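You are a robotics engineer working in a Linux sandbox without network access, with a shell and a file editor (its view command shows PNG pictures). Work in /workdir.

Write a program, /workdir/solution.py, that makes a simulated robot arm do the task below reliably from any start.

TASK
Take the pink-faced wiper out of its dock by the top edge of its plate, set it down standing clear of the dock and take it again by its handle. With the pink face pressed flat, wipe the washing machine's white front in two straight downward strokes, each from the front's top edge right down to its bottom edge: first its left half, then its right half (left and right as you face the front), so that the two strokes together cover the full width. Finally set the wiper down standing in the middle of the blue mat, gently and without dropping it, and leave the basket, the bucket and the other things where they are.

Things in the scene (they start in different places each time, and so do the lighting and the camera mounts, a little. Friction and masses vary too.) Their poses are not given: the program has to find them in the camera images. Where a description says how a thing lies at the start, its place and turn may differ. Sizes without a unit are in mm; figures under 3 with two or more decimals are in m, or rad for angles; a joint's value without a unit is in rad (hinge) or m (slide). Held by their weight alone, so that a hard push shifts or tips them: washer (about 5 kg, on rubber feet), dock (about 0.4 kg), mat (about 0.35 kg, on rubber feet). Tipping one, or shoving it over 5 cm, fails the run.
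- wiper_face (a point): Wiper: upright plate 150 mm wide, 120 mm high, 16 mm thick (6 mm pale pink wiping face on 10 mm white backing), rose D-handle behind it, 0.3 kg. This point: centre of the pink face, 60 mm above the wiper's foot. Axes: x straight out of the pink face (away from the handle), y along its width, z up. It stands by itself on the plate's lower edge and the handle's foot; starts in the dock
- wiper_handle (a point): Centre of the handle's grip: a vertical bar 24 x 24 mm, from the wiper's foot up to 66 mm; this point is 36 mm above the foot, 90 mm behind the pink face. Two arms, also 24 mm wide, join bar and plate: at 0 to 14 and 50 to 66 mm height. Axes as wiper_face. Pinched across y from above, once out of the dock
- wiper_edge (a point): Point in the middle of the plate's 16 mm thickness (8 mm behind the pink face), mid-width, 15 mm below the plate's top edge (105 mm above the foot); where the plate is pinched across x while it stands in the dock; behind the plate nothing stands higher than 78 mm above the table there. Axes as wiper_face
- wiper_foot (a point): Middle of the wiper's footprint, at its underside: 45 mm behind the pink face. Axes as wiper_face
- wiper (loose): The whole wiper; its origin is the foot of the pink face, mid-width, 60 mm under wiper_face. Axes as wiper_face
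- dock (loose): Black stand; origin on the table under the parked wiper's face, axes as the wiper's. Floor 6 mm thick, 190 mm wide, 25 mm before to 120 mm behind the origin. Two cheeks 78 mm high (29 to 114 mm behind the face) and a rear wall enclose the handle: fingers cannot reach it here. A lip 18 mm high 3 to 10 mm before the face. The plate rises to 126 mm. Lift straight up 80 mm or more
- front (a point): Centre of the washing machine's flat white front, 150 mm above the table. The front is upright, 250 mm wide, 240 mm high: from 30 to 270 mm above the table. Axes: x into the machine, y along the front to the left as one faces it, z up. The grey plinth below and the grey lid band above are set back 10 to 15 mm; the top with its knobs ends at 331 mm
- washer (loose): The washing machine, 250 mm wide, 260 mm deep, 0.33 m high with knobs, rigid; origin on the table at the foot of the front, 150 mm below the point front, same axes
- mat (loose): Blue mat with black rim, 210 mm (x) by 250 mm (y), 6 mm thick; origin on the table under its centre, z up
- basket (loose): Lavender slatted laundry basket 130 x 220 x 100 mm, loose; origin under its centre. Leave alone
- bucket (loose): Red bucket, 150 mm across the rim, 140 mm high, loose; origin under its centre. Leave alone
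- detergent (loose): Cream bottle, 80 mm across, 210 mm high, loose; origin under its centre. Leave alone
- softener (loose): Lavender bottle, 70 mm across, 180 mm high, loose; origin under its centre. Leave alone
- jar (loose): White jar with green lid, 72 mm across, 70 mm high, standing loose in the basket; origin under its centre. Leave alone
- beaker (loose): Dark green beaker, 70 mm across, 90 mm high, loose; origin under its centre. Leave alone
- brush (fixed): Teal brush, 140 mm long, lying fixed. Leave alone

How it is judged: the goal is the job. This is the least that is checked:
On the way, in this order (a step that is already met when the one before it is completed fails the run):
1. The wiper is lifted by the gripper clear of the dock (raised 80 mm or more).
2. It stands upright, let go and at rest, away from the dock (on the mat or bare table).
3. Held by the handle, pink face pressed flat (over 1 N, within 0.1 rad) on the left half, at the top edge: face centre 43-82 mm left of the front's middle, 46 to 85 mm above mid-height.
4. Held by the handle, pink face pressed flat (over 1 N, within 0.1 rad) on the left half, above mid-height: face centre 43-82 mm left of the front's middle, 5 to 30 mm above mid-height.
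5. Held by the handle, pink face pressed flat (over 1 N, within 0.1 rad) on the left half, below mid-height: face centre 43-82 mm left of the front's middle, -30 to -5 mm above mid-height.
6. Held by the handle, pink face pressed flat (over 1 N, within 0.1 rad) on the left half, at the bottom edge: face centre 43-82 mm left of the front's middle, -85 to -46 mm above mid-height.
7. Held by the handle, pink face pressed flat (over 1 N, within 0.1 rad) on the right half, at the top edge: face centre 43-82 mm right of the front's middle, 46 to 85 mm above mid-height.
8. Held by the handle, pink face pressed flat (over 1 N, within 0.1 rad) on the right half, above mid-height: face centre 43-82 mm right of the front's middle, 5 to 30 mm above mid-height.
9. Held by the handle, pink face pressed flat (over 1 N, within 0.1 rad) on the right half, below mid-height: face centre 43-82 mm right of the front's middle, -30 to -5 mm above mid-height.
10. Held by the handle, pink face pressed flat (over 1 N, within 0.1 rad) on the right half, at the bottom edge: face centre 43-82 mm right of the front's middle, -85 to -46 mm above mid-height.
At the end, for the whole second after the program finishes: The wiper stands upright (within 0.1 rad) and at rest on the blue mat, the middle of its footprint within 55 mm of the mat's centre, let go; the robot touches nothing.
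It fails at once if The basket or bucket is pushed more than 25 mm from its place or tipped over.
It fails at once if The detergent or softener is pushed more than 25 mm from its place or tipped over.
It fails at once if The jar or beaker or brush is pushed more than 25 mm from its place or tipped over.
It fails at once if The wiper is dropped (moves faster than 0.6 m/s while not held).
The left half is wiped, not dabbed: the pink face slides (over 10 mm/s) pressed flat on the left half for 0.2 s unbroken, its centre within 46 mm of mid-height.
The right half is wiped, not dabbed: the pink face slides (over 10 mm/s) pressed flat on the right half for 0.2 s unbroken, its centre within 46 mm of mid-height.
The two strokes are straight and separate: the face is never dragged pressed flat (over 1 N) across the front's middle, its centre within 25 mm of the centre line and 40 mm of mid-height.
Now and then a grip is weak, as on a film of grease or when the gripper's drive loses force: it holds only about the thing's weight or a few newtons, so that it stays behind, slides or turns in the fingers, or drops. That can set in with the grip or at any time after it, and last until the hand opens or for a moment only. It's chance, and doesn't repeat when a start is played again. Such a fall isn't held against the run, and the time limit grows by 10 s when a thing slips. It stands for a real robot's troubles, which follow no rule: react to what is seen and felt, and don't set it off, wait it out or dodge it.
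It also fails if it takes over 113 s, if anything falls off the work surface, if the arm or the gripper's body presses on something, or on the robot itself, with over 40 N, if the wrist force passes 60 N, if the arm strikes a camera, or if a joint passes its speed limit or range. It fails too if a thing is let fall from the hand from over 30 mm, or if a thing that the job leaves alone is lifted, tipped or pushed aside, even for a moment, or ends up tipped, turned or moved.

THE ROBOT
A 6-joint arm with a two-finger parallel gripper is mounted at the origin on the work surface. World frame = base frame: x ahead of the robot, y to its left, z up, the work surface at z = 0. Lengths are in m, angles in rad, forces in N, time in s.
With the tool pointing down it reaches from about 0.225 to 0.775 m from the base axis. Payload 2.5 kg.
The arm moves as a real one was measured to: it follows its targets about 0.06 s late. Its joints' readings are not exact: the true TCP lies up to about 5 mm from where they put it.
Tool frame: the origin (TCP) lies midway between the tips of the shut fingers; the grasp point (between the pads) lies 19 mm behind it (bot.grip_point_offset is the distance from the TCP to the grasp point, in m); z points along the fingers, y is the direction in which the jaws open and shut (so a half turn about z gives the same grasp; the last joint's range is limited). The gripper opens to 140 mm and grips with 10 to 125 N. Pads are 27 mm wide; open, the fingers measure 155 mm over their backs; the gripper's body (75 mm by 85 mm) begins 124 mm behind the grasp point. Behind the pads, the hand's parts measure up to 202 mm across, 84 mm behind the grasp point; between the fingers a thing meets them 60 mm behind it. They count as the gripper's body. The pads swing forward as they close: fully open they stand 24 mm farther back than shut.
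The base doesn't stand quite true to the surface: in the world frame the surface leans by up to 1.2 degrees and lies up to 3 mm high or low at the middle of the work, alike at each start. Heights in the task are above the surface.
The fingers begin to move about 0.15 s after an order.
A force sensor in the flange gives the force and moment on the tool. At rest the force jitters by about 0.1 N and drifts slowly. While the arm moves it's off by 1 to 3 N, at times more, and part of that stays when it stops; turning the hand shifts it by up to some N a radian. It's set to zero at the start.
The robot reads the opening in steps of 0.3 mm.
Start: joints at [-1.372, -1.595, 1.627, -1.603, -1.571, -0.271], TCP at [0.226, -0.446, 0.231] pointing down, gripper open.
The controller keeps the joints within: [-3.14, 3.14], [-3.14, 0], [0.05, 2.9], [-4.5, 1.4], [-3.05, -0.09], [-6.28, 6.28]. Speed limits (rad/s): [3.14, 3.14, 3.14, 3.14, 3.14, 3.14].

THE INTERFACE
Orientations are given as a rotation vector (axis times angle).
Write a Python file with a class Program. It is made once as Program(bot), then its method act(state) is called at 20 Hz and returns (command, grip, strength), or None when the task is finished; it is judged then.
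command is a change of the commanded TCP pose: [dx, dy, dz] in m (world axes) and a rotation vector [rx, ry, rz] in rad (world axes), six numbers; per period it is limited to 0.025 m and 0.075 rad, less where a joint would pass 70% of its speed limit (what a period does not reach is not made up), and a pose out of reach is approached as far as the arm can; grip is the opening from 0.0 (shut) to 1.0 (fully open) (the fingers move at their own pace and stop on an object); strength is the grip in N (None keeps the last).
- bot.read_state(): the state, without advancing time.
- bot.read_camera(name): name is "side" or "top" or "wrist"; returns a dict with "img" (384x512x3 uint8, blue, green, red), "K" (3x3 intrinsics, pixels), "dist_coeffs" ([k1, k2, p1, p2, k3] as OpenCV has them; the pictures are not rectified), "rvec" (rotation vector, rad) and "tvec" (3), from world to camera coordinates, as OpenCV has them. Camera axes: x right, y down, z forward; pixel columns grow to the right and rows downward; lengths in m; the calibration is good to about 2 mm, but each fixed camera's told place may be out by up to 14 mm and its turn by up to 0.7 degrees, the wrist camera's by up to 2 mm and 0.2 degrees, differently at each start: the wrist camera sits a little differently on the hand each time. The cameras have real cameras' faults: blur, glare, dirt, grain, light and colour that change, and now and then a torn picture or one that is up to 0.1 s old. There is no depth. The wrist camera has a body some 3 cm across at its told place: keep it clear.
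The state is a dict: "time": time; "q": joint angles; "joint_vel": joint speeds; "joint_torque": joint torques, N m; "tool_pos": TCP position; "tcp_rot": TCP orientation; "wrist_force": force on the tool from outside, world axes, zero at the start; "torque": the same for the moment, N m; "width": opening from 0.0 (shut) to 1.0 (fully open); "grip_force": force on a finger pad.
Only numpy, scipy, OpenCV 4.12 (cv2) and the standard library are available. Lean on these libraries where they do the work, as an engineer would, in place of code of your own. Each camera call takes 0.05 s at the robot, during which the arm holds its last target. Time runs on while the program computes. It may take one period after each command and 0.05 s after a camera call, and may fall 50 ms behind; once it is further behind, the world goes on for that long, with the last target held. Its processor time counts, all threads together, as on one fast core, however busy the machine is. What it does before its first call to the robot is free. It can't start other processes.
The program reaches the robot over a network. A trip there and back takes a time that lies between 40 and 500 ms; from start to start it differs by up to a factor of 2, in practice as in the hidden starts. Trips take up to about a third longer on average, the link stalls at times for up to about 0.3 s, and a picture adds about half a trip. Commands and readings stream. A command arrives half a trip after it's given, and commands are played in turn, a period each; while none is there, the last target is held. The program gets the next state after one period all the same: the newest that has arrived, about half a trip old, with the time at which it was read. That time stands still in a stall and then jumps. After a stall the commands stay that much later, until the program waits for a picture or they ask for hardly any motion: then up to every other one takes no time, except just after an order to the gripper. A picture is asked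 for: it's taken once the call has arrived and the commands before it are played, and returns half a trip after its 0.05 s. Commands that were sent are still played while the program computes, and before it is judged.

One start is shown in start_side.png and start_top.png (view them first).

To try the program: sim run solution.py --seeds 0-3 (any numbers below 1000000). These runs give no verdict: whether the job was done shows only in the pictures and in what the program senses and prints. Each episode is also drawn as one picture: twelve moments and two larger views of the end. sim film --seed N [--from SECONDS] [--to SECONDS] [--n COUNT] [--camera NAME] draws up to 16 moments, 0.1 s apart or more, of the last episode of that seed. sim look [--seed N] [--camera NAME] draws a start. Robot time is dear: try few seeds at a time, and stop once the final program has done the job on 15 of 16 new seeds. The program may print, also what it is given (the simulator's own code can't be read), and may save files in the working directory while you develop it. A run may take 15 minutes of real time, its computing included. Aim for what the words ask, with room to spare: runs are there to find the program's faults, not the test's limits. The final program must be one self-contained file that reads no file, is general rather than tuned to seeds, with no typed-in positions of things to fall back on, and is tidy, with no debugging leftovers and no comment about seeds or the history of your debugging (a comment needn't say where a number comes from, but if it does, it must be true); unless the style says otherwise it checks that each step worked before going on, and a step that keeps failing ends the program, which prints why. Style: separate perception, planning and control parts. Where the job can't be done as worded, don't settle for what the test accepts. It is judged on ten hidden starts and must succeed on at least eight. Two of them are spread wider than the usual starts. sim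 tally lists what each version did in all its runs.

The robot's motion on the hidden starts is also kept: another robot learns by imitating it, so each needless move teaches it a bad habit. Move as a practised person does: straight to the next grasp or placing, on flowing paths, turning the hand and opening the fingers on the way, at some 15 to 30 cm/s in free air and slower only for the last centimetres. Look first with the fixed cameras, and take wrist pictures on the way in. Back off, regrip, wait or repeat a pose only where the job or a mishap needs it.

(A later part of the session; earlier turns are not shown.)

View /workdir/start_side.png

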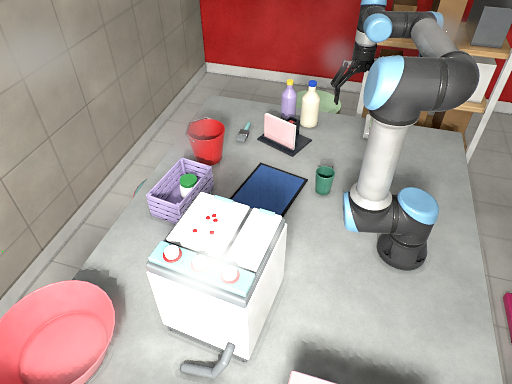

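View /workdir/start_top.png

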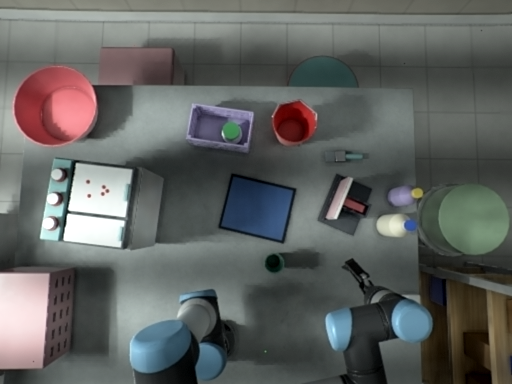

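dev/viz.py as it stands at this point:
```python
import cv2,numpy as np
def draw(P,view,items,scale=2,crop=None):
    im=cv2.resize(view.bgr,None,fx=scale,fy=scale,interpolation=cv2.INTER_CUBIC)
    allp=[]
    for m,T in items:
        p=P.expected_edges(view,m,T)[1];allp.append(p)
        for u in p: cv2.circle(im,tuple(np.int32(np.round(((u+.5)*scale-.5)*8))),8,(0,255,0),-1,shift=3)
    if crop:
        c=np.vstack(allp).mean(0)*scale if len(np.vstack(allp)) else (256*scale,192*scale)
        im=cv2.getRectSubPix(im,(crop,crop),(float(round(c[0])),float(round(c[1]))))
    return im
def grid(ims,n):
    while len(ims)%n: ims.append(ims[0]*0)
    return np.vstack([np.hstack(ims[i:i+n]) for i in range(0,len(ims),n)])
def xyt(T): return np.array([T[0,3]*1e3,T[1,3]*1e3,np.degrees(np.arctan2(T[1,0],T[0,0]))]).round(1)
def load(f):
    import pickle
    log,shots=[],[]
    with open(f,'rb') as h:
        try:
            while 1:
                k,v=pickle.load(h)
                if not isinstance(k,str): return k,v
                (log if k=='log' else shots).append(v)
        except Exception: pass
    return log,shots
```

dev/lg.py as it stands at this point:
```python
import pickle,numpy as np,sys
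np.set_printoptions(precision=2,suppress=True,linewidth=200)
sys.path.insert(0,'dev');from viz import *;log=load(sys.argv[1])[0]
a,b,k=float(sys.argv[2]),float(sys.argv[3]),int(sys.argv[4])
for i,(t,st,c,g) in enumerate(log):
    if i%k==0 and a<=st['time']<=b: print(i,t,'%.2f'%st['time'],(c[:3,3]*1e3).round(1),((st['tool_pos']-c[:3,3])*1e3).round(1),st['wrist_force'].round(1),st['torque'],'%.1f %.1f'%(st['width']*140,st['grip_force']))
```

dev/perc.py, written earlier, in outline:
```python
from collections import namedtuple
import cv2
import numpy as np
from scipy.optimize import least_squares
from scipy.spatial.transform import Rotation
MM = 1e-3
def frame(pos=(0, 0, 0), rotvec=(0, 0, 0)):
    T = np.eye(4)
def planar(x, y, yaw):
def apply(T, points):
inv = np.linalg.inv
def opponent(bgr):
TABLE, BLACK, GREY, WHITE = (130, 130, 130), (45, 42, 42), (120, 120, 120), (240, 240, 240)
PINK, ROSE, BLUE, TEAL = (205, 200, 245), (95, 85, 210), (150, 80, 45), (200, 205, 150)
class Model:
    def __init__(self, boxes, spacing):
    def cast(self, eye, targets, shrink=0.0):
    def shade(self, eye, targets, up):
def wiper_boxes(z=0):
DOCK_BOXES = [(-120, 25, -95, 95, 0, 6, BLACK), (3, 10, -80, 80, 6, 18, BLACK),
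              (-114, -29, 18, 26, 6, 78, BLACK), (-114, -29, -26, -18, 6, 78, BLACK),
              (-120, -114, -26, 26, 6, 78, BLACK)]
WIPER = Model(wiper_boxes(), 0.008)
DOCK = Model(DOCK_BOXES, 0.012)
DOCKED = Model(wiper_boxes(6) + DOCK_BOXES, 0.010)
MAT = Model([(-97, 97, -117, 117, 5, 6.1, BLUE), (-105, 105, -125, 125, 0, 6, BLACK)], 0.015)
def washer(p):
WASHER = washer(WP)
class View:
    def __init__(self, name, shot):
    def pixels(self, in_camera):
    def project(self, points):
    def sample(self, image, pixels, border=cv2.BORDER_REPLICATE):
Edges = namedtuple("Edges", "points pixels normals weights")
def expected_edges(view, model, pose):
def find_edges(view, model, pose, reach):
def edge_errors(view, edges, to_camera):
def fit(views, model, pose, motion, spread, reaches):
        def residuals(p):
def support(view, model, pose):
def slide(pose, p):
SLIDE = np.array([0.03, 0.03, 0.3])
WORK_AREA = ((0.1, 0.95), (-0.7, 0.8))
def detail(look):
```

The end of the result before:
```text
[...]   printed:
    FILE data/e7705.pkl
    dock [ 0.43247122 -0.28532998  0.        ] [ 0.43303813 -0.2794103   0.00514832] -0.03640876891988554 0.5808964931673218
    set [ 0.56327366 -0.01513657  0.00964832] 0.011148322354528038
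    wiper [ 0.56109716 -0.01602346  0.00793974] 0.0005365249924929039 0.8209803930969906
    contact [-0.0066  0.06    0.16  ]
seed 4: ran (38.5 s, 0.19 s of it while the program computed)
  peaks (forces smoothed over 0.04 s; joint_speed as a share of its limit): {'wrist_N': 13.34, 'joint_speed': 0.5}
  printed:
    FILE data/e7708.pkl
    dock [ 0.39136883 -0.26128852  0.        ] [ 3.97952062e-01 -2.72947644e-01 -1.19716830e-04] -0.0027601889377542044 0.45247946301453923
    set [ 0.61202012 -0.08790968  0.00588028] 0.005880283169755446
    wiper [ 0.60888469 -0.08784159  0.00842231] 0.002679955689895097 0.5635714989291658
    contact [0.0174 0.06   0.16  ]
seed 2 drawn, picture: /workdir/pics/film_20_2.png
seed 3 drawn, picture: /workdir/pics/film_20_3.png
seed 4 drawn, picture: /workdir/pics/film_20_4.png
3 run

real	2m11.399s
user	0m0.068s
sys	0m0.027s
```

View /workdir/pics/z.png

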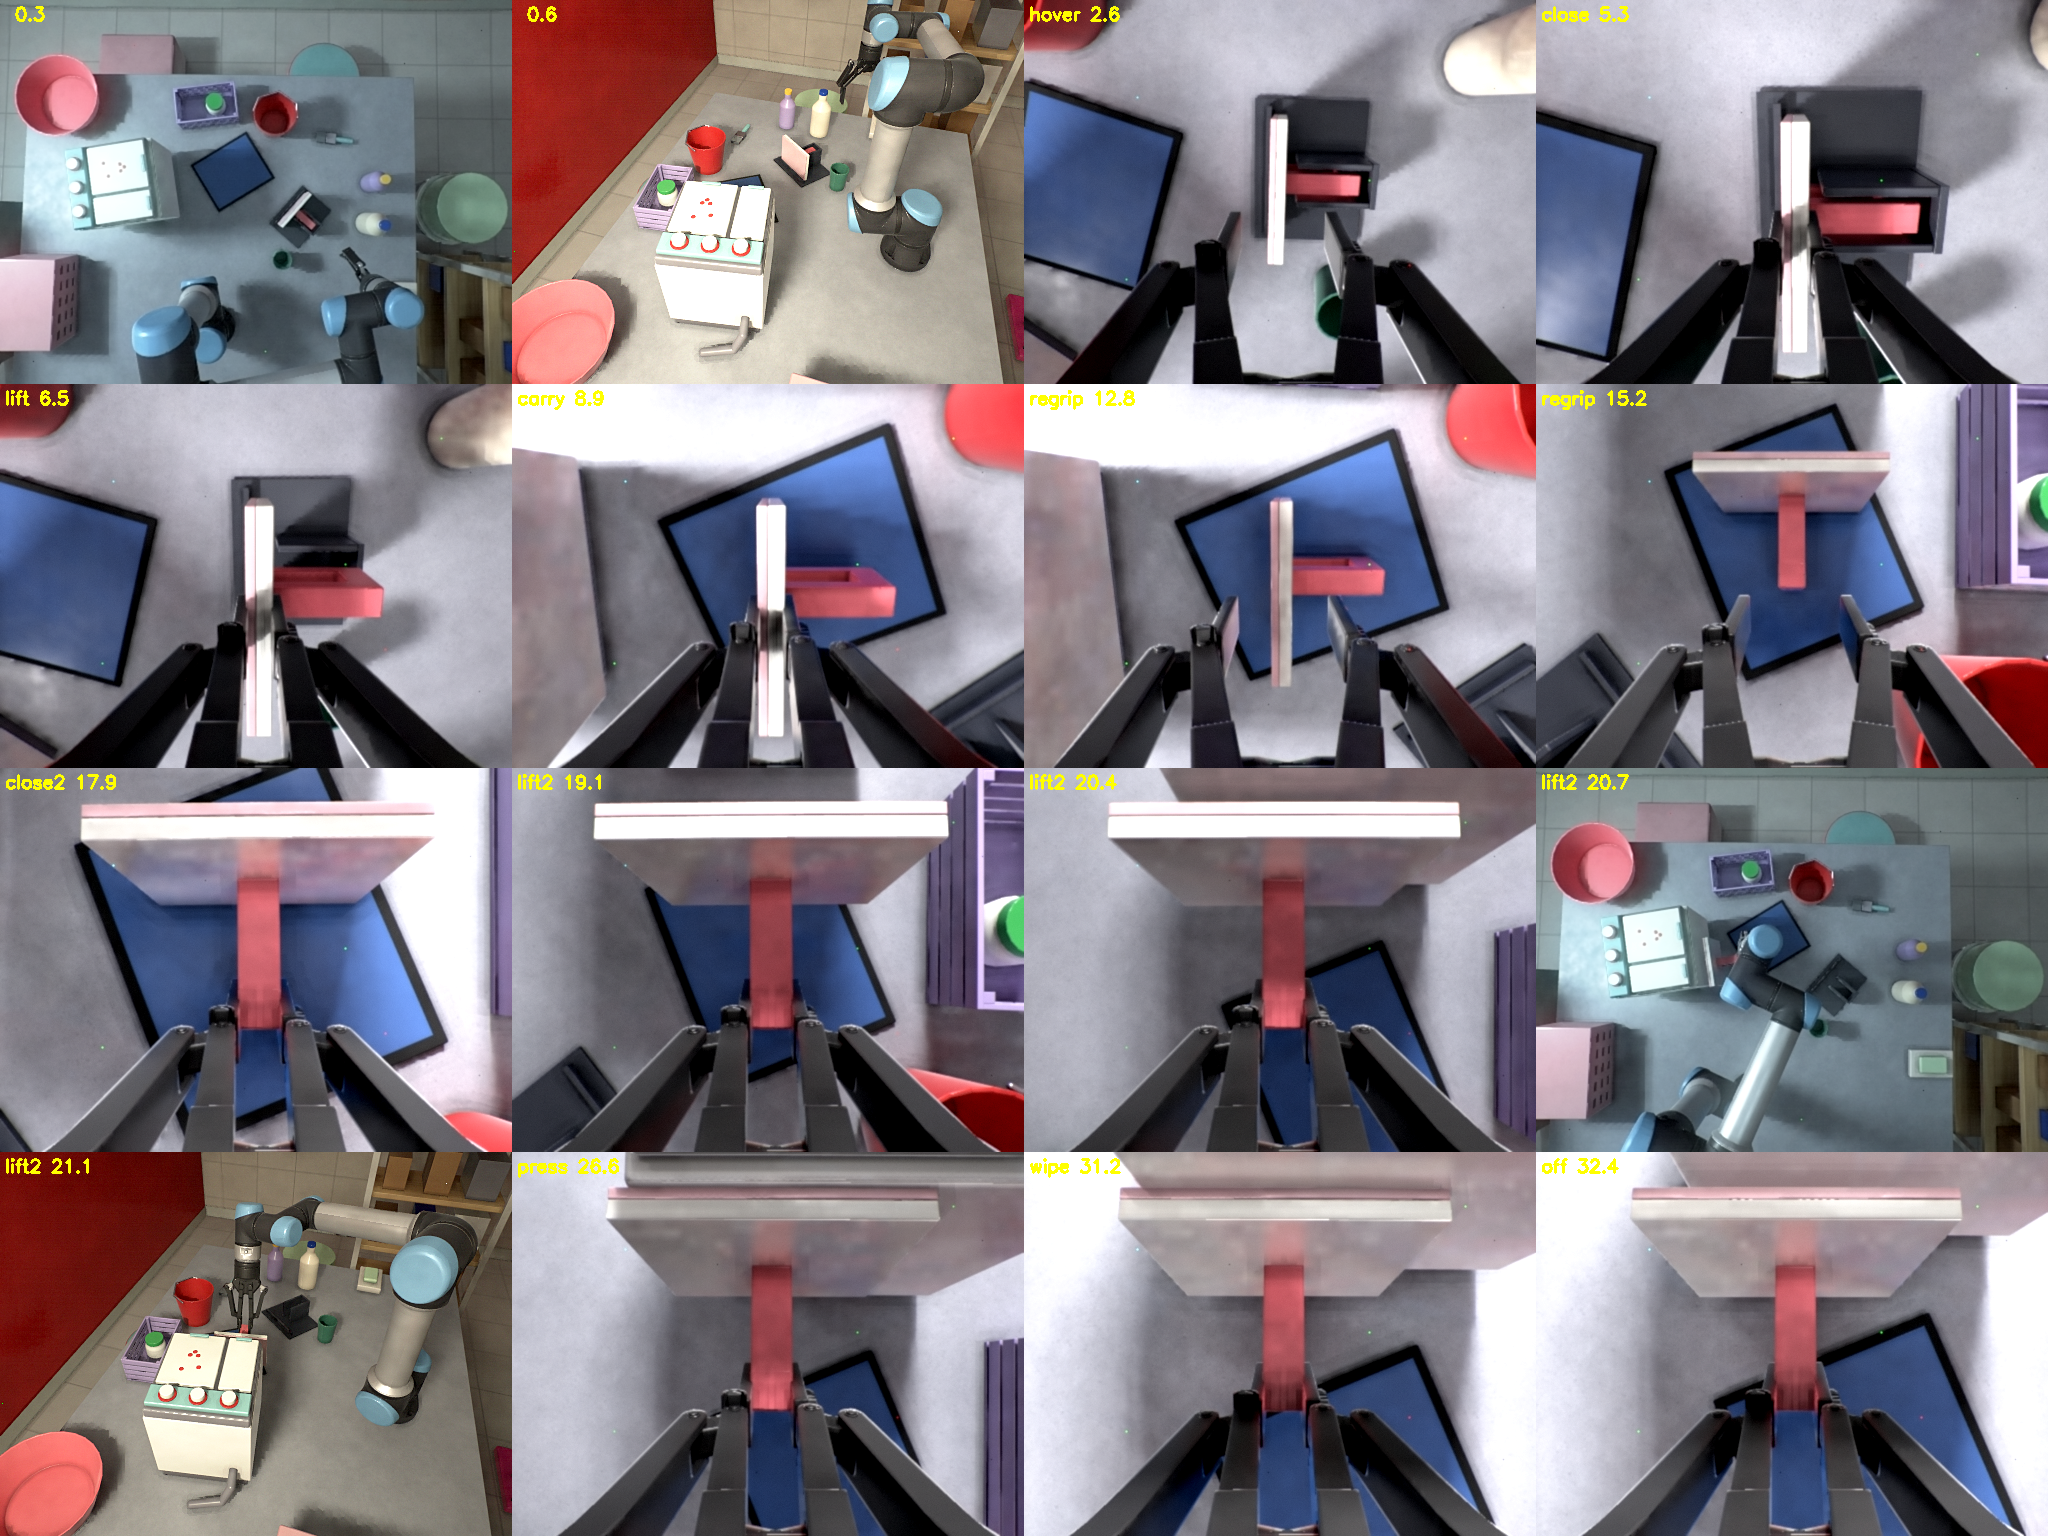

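```bash
cd /workdir; cat > dev/plot.py <<'E'
import sys,cv2,numpy as np
sys.path.insert(0,'dev');from viz import *
def panel(t,ys,title,w=1900,h=170,lim=None,marks=()):
    im=np.full((h,w,3),255,np.uint8);ys=np.array(ys,float).reshape(len(t),-1)
    lo,hi=lim or (np.nanmin(ys),np.nanmax(ys)+1e-6)
    X=lambda a:(a-t[0])/(t[-1]-t[0])*(w-60)+55;Y=lambda y:h-5-(np.clip(y,lo,hi)-lo)/(hi-lo)*(h-10)
    for v in np.linspace(lo,hi,5):
        cv2.line(im,(55,int(Y(v))),(w,int(Y(v))),(220,220,220));cv2.putText(im,'%.3g'%v,(0,int(np.clip(Y(v)+4,10,h-2))),0,.4,(0,0,0))
    for s in range(int(t[0])+1,int(t[-1])+1):
        cv2.line(im,(int(X(s)),0),(int(X(s)),h),(235,235,235));cv2.putText(im,str(s),(int(X(s)),h-3),0,.35,(90,90,90))
    for k in range(ys.shape[1]):cv2.polylines(im,[np.int32(np.c_[X(t),Y(ys[:,k])])],False,[(0,0,220),(0,150,0),(220,0,0),(0,0,0)][k],1,cv2.LINE_AA)
    for a,n in marks: cv2.putText(im,n,(int(X(a)),28),0,.4,(150,0,150))
    cv2.putText(im,title,(60,12),0,.45,(0,0,0));im[-1]=0;return im
if __name__=='__main__':
  out=[]
  for f in sys.argv[3:]:
    log=[l for l in load(f)[0] if float(sys.argv[1])<=l[1]['time']<=float(sys.argv[2])]
    t=np.array([l[1]['time'] for l in log]);g=lambda k:np.array([l[1][k] for l in log])
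    marks=[(t[i],log[i][0]) for i in range(1,len(log)) if log[i][0]!=log[i-1][0]]
    out+=[panel(t,g('wrist_force'),f+' force',marks=marks,h=240),panel(t,g('torque'),'torque',h=130),panel(t,np.c_[g('width')*140,g('grip_force'),g('tool_pos')[:,2]*500],'width, grip, z/2',h=130)]
  cv2.imwrite('pics/p.png',np.vstack(out))
E
python3 dev/plot.py 3 40 data/e2.pkl data/e3.pkl data/e4.pkl; python3 dev/lg.py data/e3.pkl 10.2 12 1;  python3 dev/lg.py data/e3.pkl 25 31.5 2
```

View /workdir/pics/p.png

```text
158 touch 10.23 [564.7 -23.   97.3] [-0.2  0.1  1.9] [-1.8 -1.2 -4. ] [-0.01  0.   -0.01] 13.7 59.7
159 touch 10.28 [564.7 -23.   97. ] [-0.2  0.1  1.9] [-1.9 -1.2 -3.7] [-0.02  0.01 -0.01] 13.7 59.7
160 touch 10.32 [564.7 -23.   96.7] [-0.2  0.1  2. ] [-2.  -0.9 -4.3] [-0.01  0.01 -0.01] 13.7 59.7
161 touch 10.37 [564.7 -23.   96.4] [-0.2  0.1  2. ] [-2.6 -0.5 -4.6] [-0.    0.01 -0.01] 13.7 59.7
162 touch 10.42 [564.7 -23.   96.1] [-0.2  0.1  1.9] [-2.6 -0.6 -4.6] [ 0.    0.01 -0.01] 13.7 59.7
163 touch 10.47 [564.7 -23.   95.8] [-0.2  0.1  2. ] [-2.9  0.3 -3.2] [ 0.14  0.05 -0.  ] 13.7 59.8
164 touch 10.53 [564.7 -23.   95.8] [-0.1  0.2  1.7] [-3.1  2.2  0.7] [ 0.6   0.35 -0.04] 13.7 60.1
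165 touch 10.58 [564.7 -23.   95.8] [-0.1  0.3  1.6] [-3.4  3.4  2.8] [ 0.88  0.62 -0.09] 13.7 60.3
166 touch 10.64 [564.7 -23.   95.8] [-0.   0.4  1.4] [-4.9  4.2  5.3] [ 1.12  0.96 -0.13] 13.7 60.5
167 touch 10.68 [564.7 -23.   95.8] [0.  0.4 1.3] [-5.2  5.   7.2] [ 1.3   1.22 -0.15] 13.7 60.6
168 touch 10.73 [564.7 -23.   95.8] [0.1 0.5 1.2] [-5.4  5.8 10.1] [ 1.5   1.54 -0.15] 13.7 60.8
169 touch 10.79 [564.7 -23.   95.8] [0.2 0.6 1.1] [-6.7  7.3 13.8] [ 1.76  1.92 -0.16] 13.7 61.1
170 touch 10.84 [564.7 -23.   95.8] [0.2 0.7 1. ] [-7.   7.8 16.1] [ 1.9   2.18 -0.16] 13.7 61.2
171 touch 10.87 [564.7 -23.   95.8] [0.2 0.7 1. ] [-7.2  7.4 16. ] [ 1.87  2.22 -0.17] 13.7 61.2
172 touch 10.90 [564.7 -23.   95.8] [0.2 0.7 1. ] [-7.1  7.1 15.8] [ 1.83  2.23 -0.18] 13.7 61.2
173 touch 10.95 [564.7 -23.   95.8] [0.2 0.7 1. ] [-7.2  7.6 15.6] [ 1.84  2.19 -0.18] 13.7 61.2
174 open 10.97 [564.7 -23.   95.8] [0.3 0.7 1. ] [-7.   7.1 15.7] [ 1.84  2.18 -0.17] 13.7 61.2
175 open 11.03 [564.7 -23.   95.8] [0.2 0.7 1. ] [-7.   7.3 15.7] [ 1.84  2.18 -0.17] 13.7 61.2
176 open 11.08 [564.7 -23.   95.8] [0.3 0.7 1. ] [-6.7  7.5 15.5] [ 1.83  2.17 -0.17] 13.7 61.2
177 open 11.20 [564.7 -23.   95.8] [0.2 0.7 1. ] [-7.   7.4 15.8] [ 1.83  2.18 -0.17] 13.7 61.2
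178 open 11.23 [564.7 -23.   95.8] [0.2 0.7 1. ] [-7.1  6.9 15.7] [ 1.84  2.17 -0.16] 13.7 61.2
179 open 11.28 [564.7 -23.   95.8] [0.2 0.7 1. ] [-7.   7.3 15.5] [ 1.83  2.17 -0.18] 13.7 61.2
180 open 11.35 [564.7 -23.   95.8] [0.2 0.7 1. ] [-7.1  7.5 15.6] [ 1.84  2.18 -0.18] 13.7 61.2
181 open 11.40 [564.7 -23.   95.8] [0.2 0.7 1. ] [-6.9  7.5 15.7] [ 1.83  2.18 -0.17] 13.7 61.2
182 open 11.45 [564.7 -23.   95.8] [0.2 0.5 0.9] [-1.8  0.1 -0.1] [-0.08 -0.11 -0.  ] 17.8 0.0
183 open 11.50 [564.7 -23.   95.8] [0.1 0.1 0.3] [-2.4  0.1 -1.6] [-0.02  0.02 -0.  ] 29.9 0.0
184 open 11.54 [564.7 -23.   95.8] [0.  0.1 0.1] [-2.3 -0.3 -1. ] [-0.    0.02 -0.  ] 40.3 0.0
185 open 11.59 [564.7 -23.   95.8] [0. 0. 0.] [-2.4 -0.2 -1.1] [-0.    0.02  0.  ] 52.6 0.0
186 open 11.65 [564.7 -23.   95.8] [-0.  0.  0.] [-2.3  0.  -1. ] [-0.    0.02  0.  ] 60.0 0.0
187 open 11.70 [564.7 -23.   95.8] [-0.  0. -0.] [-2.2 -0.3 -1. ] [-0.01  0.01  0.  ] 60.3 0.0
188 open 11.75 [564.7 -23.   95.8] [-0. -0.  0.] [-2.4 -0.3 -1.2] [-0.02  0.02 -0.01] 60.3 0.0
189 open 11.78 [564.7 -23.   95.8] [-0. -0.  0.] [-2.1  0.  -1. ] [-0.01  0.01  0.  ] 60.3 0.0
190 regrip 11.81 [564.7 -23.   97.7] [-0.  -0.  -1.8] [-2.3  0.1 -1.3] [-0.01  0.02 -0.01] 60.3 0.0
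191 regrip 11.86 [564.7 -23.  102.9] [-0. -0. -7.] [-2.2 -0.2 -1.3] [-0.01  0.02 -0.01] 60.3 0.0
192 regrip 11.93 [564.7 -23.  110.8] [ -0.   0. -15.] [-2.2 -0.  -1.2] [-0.    0.02 -0.01] 60.3 0.0
193 regrip 11.97 [564.7 -23.  120.6] [ -0.    0.  -24.8] [-2.3 -0.3 -1. ] [ 0.    0.02 -0.01] 60.3 0.0
400 press 25.11 [478.2  52.8 178. ] [ 0.1 -1.6 -0.2] [-2.3 -1.2 -4.4] [-1.18 -0.2   0.01] 21.4 100.2
402 press 25.20 [478.1  53.2 178. ] [ 0.1 -1.6 -0.2] [-2.6 -1.4 -4.3] [-1.18 -0.2   0.03] 21.4 100.2
404 press 25.27 [478.   53.6 178. ] [ 0.1 -1.7 -0.2] [-2.1 -1.5 -4.5] [-1.19 -0.2   0.02] 21.4 100.2
406 press 25.38 [478.  54. 178.] [ 0.1 -1.7 -0.2] [-2.  -1.7 -4.6] [-1.2  -0.19  0.03] 21.4 100.2
408 press 25.46 [477.9  54.4 178. ] [ 0.1 -1.8 -0.2] [-2.4 -1.8 -4.4] [-1.18 -0.2   0.03] 21.4 100.2
410 press 25.59 [477.8  54.8 178. ] [ 0.1 -1.7 -0.3] [-2.5 -3.4 -4.8] [-1.56 -0.18 -0.01] 21.4 100.2
412 press 25.69 [477.8  55.  178. ] [ 0.1 -1.7 -0.3] [-2.3 -5.7 -4.6] [-2.04 -0.14 -0.02] 21.4 100.2
414 press 25.77 [477.8  55.  178. ] [ 0.  -1.6 -0.3] [-2.6 -6.8 -4.9] [-2.47 -0.12 -0.01] 21.4 100.3
416 press 25.92 [477.8  55.  178. ] [-0.1 -1.3 -0.4] [-2.5 -9.9 -5.3] [-3.32 -0.12 -0.02] 21.4 100.3
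418 press 25.96 [477.8  55.  178. ] [-0.1 -1.3 -0.4] [ -2.6 -11.4  -6.2] [-3.59 -0.13 -0.02] 21.4 100.3
420 press 26.09 [477.8  55.  178. ] [-0.1 -1.2 -0.4] [ -2.5 -11.9  -6.6] [-3.91 -0.16 -0.01] 21.4 100.4
422 wipe 26.21 [477.8  55.  178. ] [-0.1 -1.2 -0.4] [ -2.4 -12.   -6.1] [-3.89 -0.15  0.02] 21.4 100.4
424 wipe 26.66 [477.8  55.  178. ] [-0.1 -1.2 -0.4] [ -2.4 -11.8  -6.1] [-3.89 -0.15  0.01] 21.4 100.4
426 wipe 26.77 [477.8  55.  178. ] [-0.1 -1.2 -0.4] [ -2.4 -12.   -6.2] [-3.87 -0.14 -0.  ] 21.4 100.4
428 wipe 26.87 [477.8  54.9 176.5] [-0.1 -1.2  1.1] [ -2.4 -12.   -6.4] [-3.88 -0.15  0.01] 21.4 100.4
430 wipe 26.96 [477.8  54.9 173.5] [-0.2 -1.1  4.1] [ -2.5 -12.1  -6.3] [-3.88 -0.15  0.  ] 21.4 100.4
432 wipe 27.08 [477.8  54.8 170.5] [-0.2 -1.1  7.1] [ -2.5 -12.3  -6.2] [-3.87 -0.16  0.01] 21.4 100.4
434 wipe 27.16 [477.8  54.8 167.5] [-0.1 -1.   9.7] [ -2.7 -11.1  -3.3] [-2.92 -0.09 -0.  ] 21.4 100.6
436 wipe 27.26 [477.8  54.7 164.5] [ 0.2 -0.8 10.1] [ -1.8 -10.   -3.6] [-2.67 -0.5  -0.22] 21.4 100.7
438 wipe 27.38 [477.8  54.7 161.5] [ 0.2 -0.8  9.6] [-1.1 -9.9 -1.9] [-2.65 -0.51 -0.24] 21.4 100.7
440 wipe 27.48 [477.8  54.7 158.5] [ 0.1 -0.8  9.4] [-0.9 -9.5 -2.9] [-2.65 -0.5  -0.24] 21.4 100.7
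442 wipe 27.57 [477.8  54.7 155.5] [ 0.2 -0.8 10.1] [-0.8 -9.5 -3.8] [-2.61 -0.5  -0.23] 21.4 100.7
444 wipe 27.64 [477.8  54.6 152.5] [ 0.2 -0.8 10.9] [ -0.8 -10.2  -2.8] [-2.62 -0.51 -0.24] 21.4 100.7
446 wipe 27.77 [477.9  54.6 149.5] [ 0.2 -0.8  9.8] [ -1.5 -10.8  -1.9] [-2.61 -0.49 -0.23] 21.4 100.7
448 wipe 27.86 [477.9  54.5 146.5] [ 0.2 -0.7 10.4] [ -0.6 -10.7  -2. ] [-2.64 -0.51 -0.24] 21.4 100.7
450 wipe 27.98 [477.9  54.5 143.5] [ 0.2 -0.7 10.3] [ -0.5 -10.7  -2.3] [-2.61 -0.49 -0.23] 21.4 100.7
452 wipe 28.07 [477.9  54.5 140.5] [ 0.2 -0.7 10.6] [-1.2 -9.8 -2.6] [-2.6  -0.49 -0.23] 21.4 100.7
454 wipe 28.18 [477.9  54.4 137.5] [ 0.2 -0.8 10.4] [-0.2 -9.5 -2.5] [-2.58 -0.5  -0.23] 21.4 100.7
456 wipe 28.27 [477.9  54.4 134.5] [ 0.2 -0.8 10.4] [-0.7 -9.8 -2.4] [-2.57 -0.51 -0.23] 21.4 100.7
458 wipe 28.38 [477.9  54.4 131.5] [ 0.2 -0.8 10.1] [-0.6 -9.3 -2.3] [-2.57 -0.51 -0.25] 21.4 100.7
460 wipe 28.48 [477.9  54.4 128.5] [ 0.2 -0.8 10.4] [-1.  -8.8 -2.6] [-2.57 -0.49 -0.24] 21.4 100.7
462 wipe 28.54 [477.9  54.4 125.5] [ 0.2 -0.8 11.4] [-0.3 -9.3 -2.7] [-2.57 -0.5  -0.23] 21.4 100.7
464 wipe 28.68 [477.9  54.4 122.5] [ 0.2 -0.8 10.1] [-1.  -8.6 -2.2] [-2.56 -0.48 -0.24] 21.4 100.7
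466 wipe 28.77 [477.9  54.3 119.5] [ 0.2 -0.8 10.6] [-0.6 -9.  -1.9] [-2.57 -0.49 -0.23] 21.4 100.7
468 wipe 28.83 [477.9  54.3 116.5] [ 0.2 -0.8 11.6] [-0.8 -8.8 -3. ] [-2.58 -0.5  -0.24] 21.4 100.7
470 wipe 28.98 [477.9  54.3 113.5] [ 0.1 -0.8 10.6] [ -1.  -10.3  -2.4] [-2.63 -0.48 -0.23] 21.4 100.7
472 wipe 29.04 [477.9  54.3 110.5] [ 0.2 -0.8 12.1] [-0.5 -9.8 -1.4] [-2.58 -0.5  -0.24] 21.4 100.7
474 wipe 29.18 [477.9  54.3 107.5] [ 0.2 -0.8 11.1] [-0.9 -9.1 -2.8] [-2.63 -0.51 -0.23] 21.4 100.7
476 wipe 29.24 [477.9  54.2 104.5] [ 0.2 -0.8 12.1] [-1.1 -9.6 -2. ] [-2.63 -0.49 -0.23] 21.4 100.7
478 wipe 29.38 [477.9  54.2 101.5] [ 0.2 -0.8 10.9] [-0.6 -9.6 -1.2] [-2.62 -0.51 -0.24] 21.4 100.7
480 wipe 29.46 [477.9  54.2  98.5] [ 0.2 -0.8 11.6] [-0.5 -9.2 -1.6] [-2.62 -0.51 -0.24] 21.4 100.7
482 wipe 29.53 [477.9  54.2  95.5] [ 0.2 -0.8 12.4] [ -0.7 -10.1  -2. ] [-2.63 -0.51 -0.24] 21.4 100.7
484 wipe 29.66 [477.9  54.1  92.5] [ 0.2 -0.8 11.6] [-0.6 -9.6 -2.4] [-2.63 -0.5  -0.24] 21.4 100.7
486 wipe 29.78 [477.9  54.1  89.5] [ 0.2 -0.8 10.9] [-0.6 -9.1 -2.2] [-2.63 -0.5  -0.24] 21.4 100.7
488 wipe 29.87 [477.9  54.1  86.5] [ 0.2 -0.8 11.4] [-0.7 -9.4 -1.7] [-2.62 -0.5  -0.22] 21.4 100.7
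490 wipe 29.93 [477.9  54.1  83.5] [ 0.2 -0.8 12.4] [ 0.4 -9.9 -1.5] [-2.62 -0.51 -0.24] 21.4 100.7
492 wipe 30.01 [477.9  54.   80.5] [ 0.2 -0.8 13.1] [ -0.4 -10.   -1.7] [-2.64 -0.52 -0.24] 21.4 100.7
494 wipe 30.13 [478.   54.   77.5] [ 0.2 -0.8 12.4] [ -0.5 -10.3  -1.8] [-2.65 -0.51 -0.24] 21.4 100.7
496 wipe 30.23 [478.   54.   74.5] [ 0.2 -0.8 12.4] [-1.  -9.8 -1.7] [-2.65 -0.51 -0.23] 21.4 100.7
498 wipe 30.37 [478.  54.  73.] [ 0.2 -0.8  9.9] [ -0.4 -10.2  -2.4] [-2.64 -0.5  -0.24] 21.4 100.7
500 wipe 30.48 [478.  54.  73.] [ 0.2 -0.8  6.6] [ -0.6 -10.8  -2.9] [-2.65 -0.51 -0.24] 21.4 100.7
502 wipe 30.58 [478.  54.  73.] [ 0.2 -0.9  3.4] [ -0.8 -10.1  -2.2] [-2.64 -0.5  -0.24] 21.4 100.7
504 wipe 30.68 [478.  54.  73.] [ 0.2 -0.9  0.7] [-0.6 -9.7 -2.5] [-2.68 -0.56 -0.25] 21.4 100.7
506 off 30.75 [478.1  53.1  73. ] [-0.  -0.  -0.1] [-0.7 -9.7 -1.6] [-2.66 -0.47 -0.19] 21.4 100.7
508 off 31.23 [479.3  46.6  73. ] [-1.1  6.5 -0.1] [-1.1 -9.6 -1.7] [-2.73 -0.4  -0.17] 21.4 100.7
510 off 31.33 [481.   36.6  73. ] [-2.9 16.4 -0.1] [-1.  -9.6 -1.8] [-2.72 -0.41 -0.16] 21.4 100.7
512 off 31.42 [482.5  27.9  73. ] [-4.4 25.  -0.1] [-1.3 -7.6 -1.7] [-2.27 -0.45 -0.22] 21.4 100.6
514 off 31.49 [483.1  24.4  73. ] [-4.9 26.9 -0.1] [-2.7  0.5 -4.5] [-0.94 -0.14  0.02] 21.4 100.1
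```

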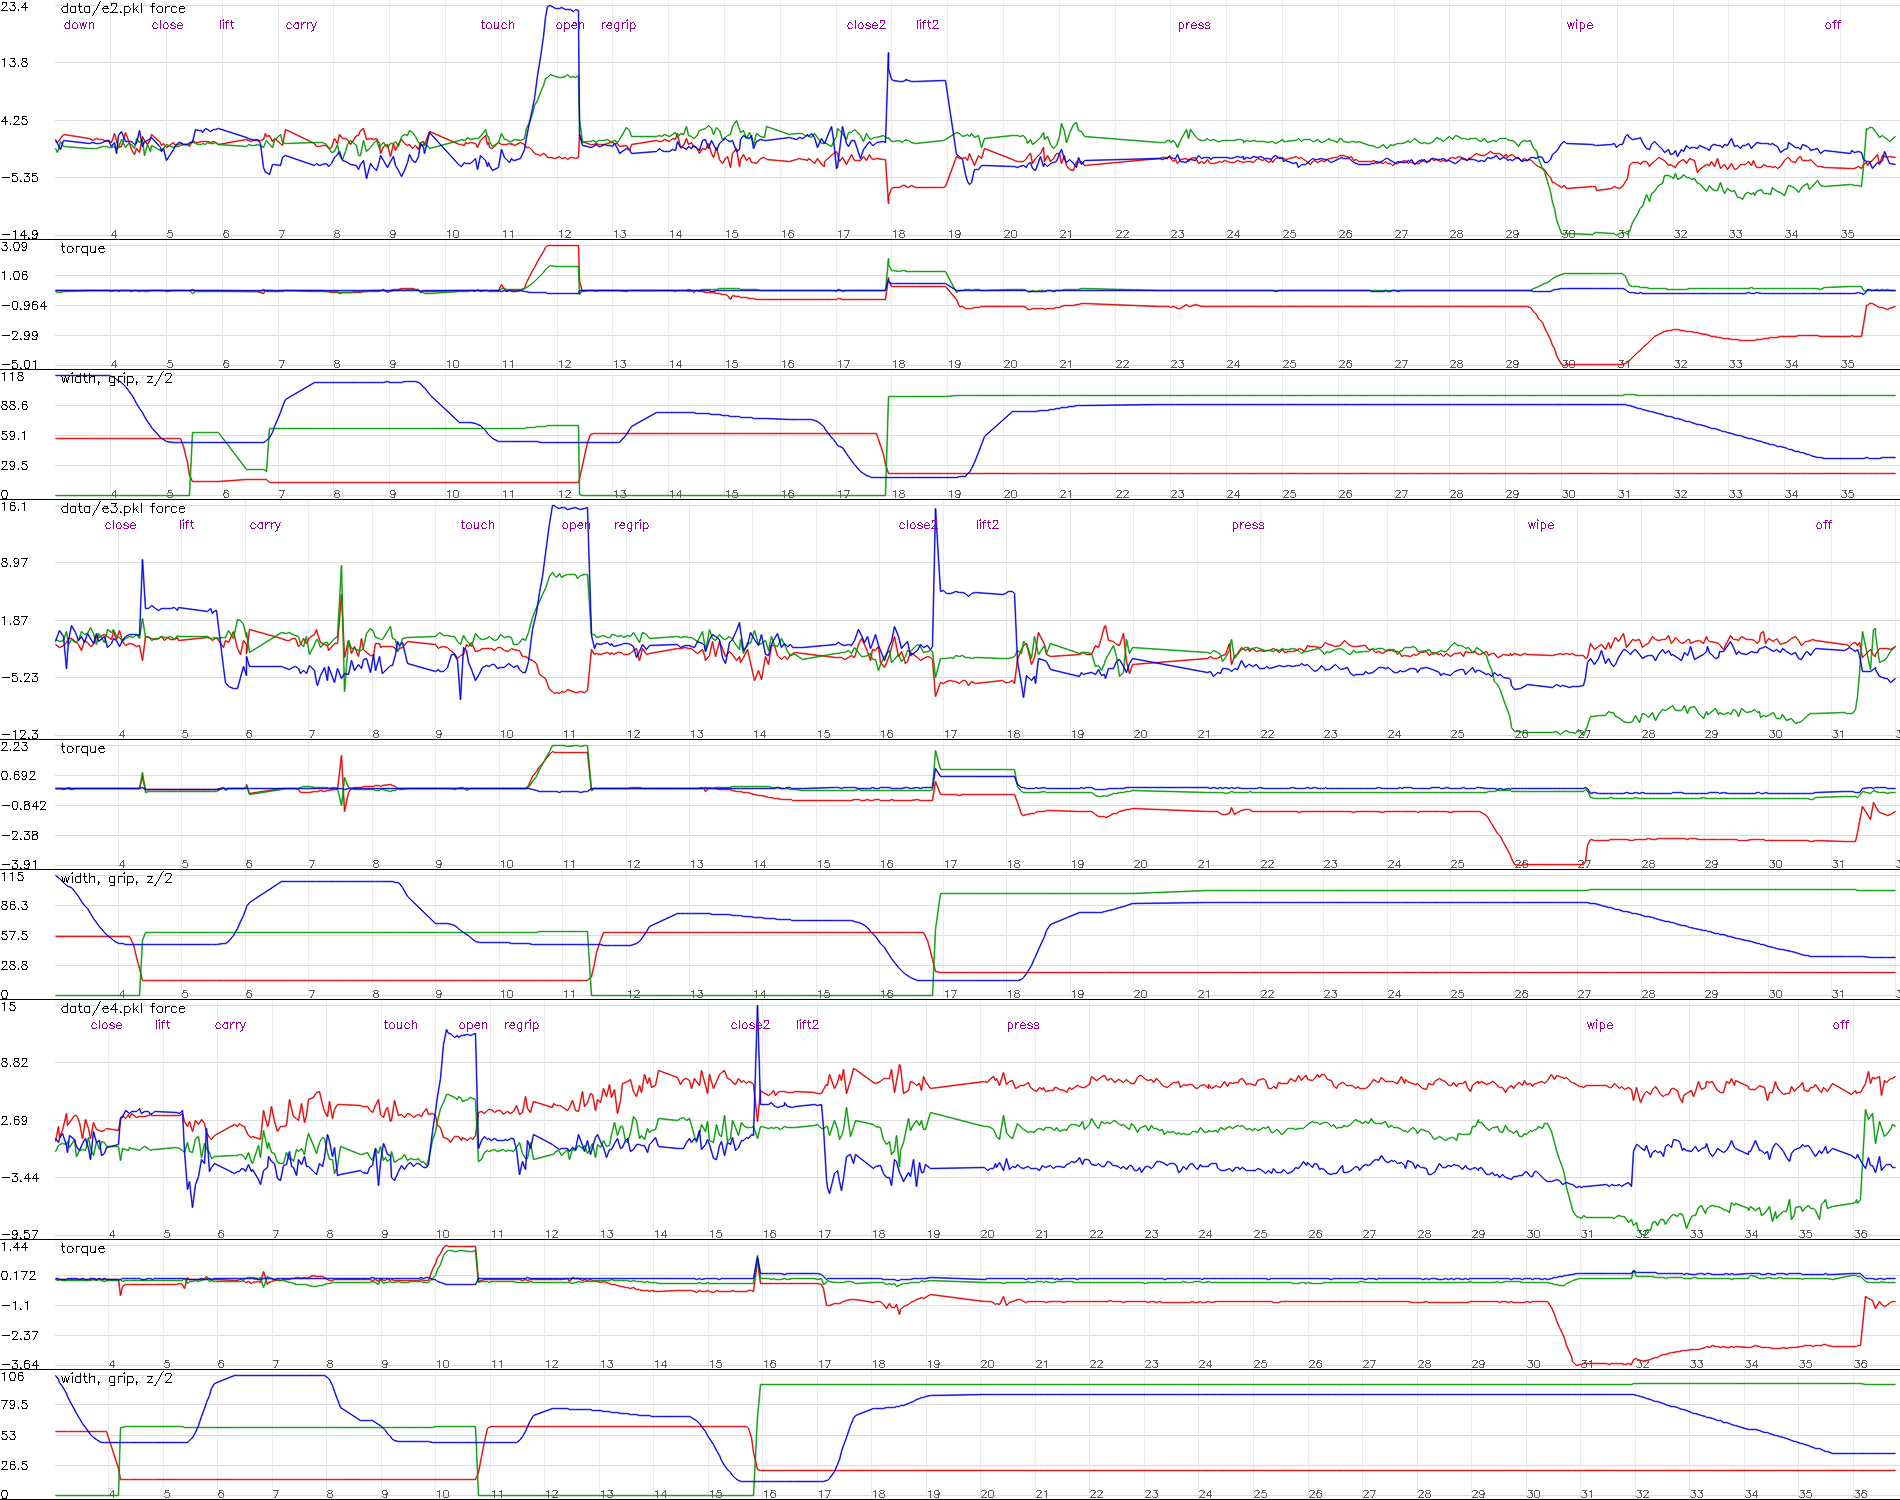

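```bash
cd /workdir; cat > dev/t2.py <<'E'
import sys,pickle;sys.path.insert(0,'dev')
import perc as P,numpy as np,cv2
from viz import *
co=pickle.load(open('data/coarse.pk','rb'))
up=lambda T,d:P.frame((0,0,d))@T
mv=lambda T,p:up(P.slide(T,p[:3]),p[3]);sp=np.r_[P.SLIDE,.005]
ims=[]
for s,f in ((3,'e3'),(8,'e8a')):
    log,shots=load(f'data/{f}.pkl')
    sh=[x for x in shots if x[0]=='close'][0]
    v=P.View('wrist',sh[2]);T,q=P.fit([v],P.DOCKED,co[s,'dock'],mv,sp,(24,12,6,3,2));print(xyt(T),T[2,3],q)
    v.bgr=np.uint8(255*(v.bgr/255.)**.6)
    ims.append(draw(P,v,[(P.DOCKED,T)],4)[280:1200,780:1740])
    sh=[x for x in shots if x[0]=='carry'][0]
    v=P.View('wrist',sh[2]);T,q=P.fit([v],P.MAT,co[s,'mat'],mv,sp,(24,12,6,3,2));print(xyt(T),T[2,3],q)
    ims.append(draw(P,v,[(P.MAT,T)],4)[100:1020,780:1740])
cv2.imwrite('pics/z.png',grid(ims,2))
E
python3 dev/t2.py
```

View /workdir/pics/z.png

```text
[ 431.7 -278.8   48.6] 0.0020076304863735632 0.603339223679538
[570.8 -60.6  32. ] -0.0008644119493645285 0.7363674078390491
[ 536.2 -321.7   60.7] 0.0034857794763087464 0.45624613603076736
[516.3 -58.3   4. ] -0.0010543079367111112 0.7665030168117115
```

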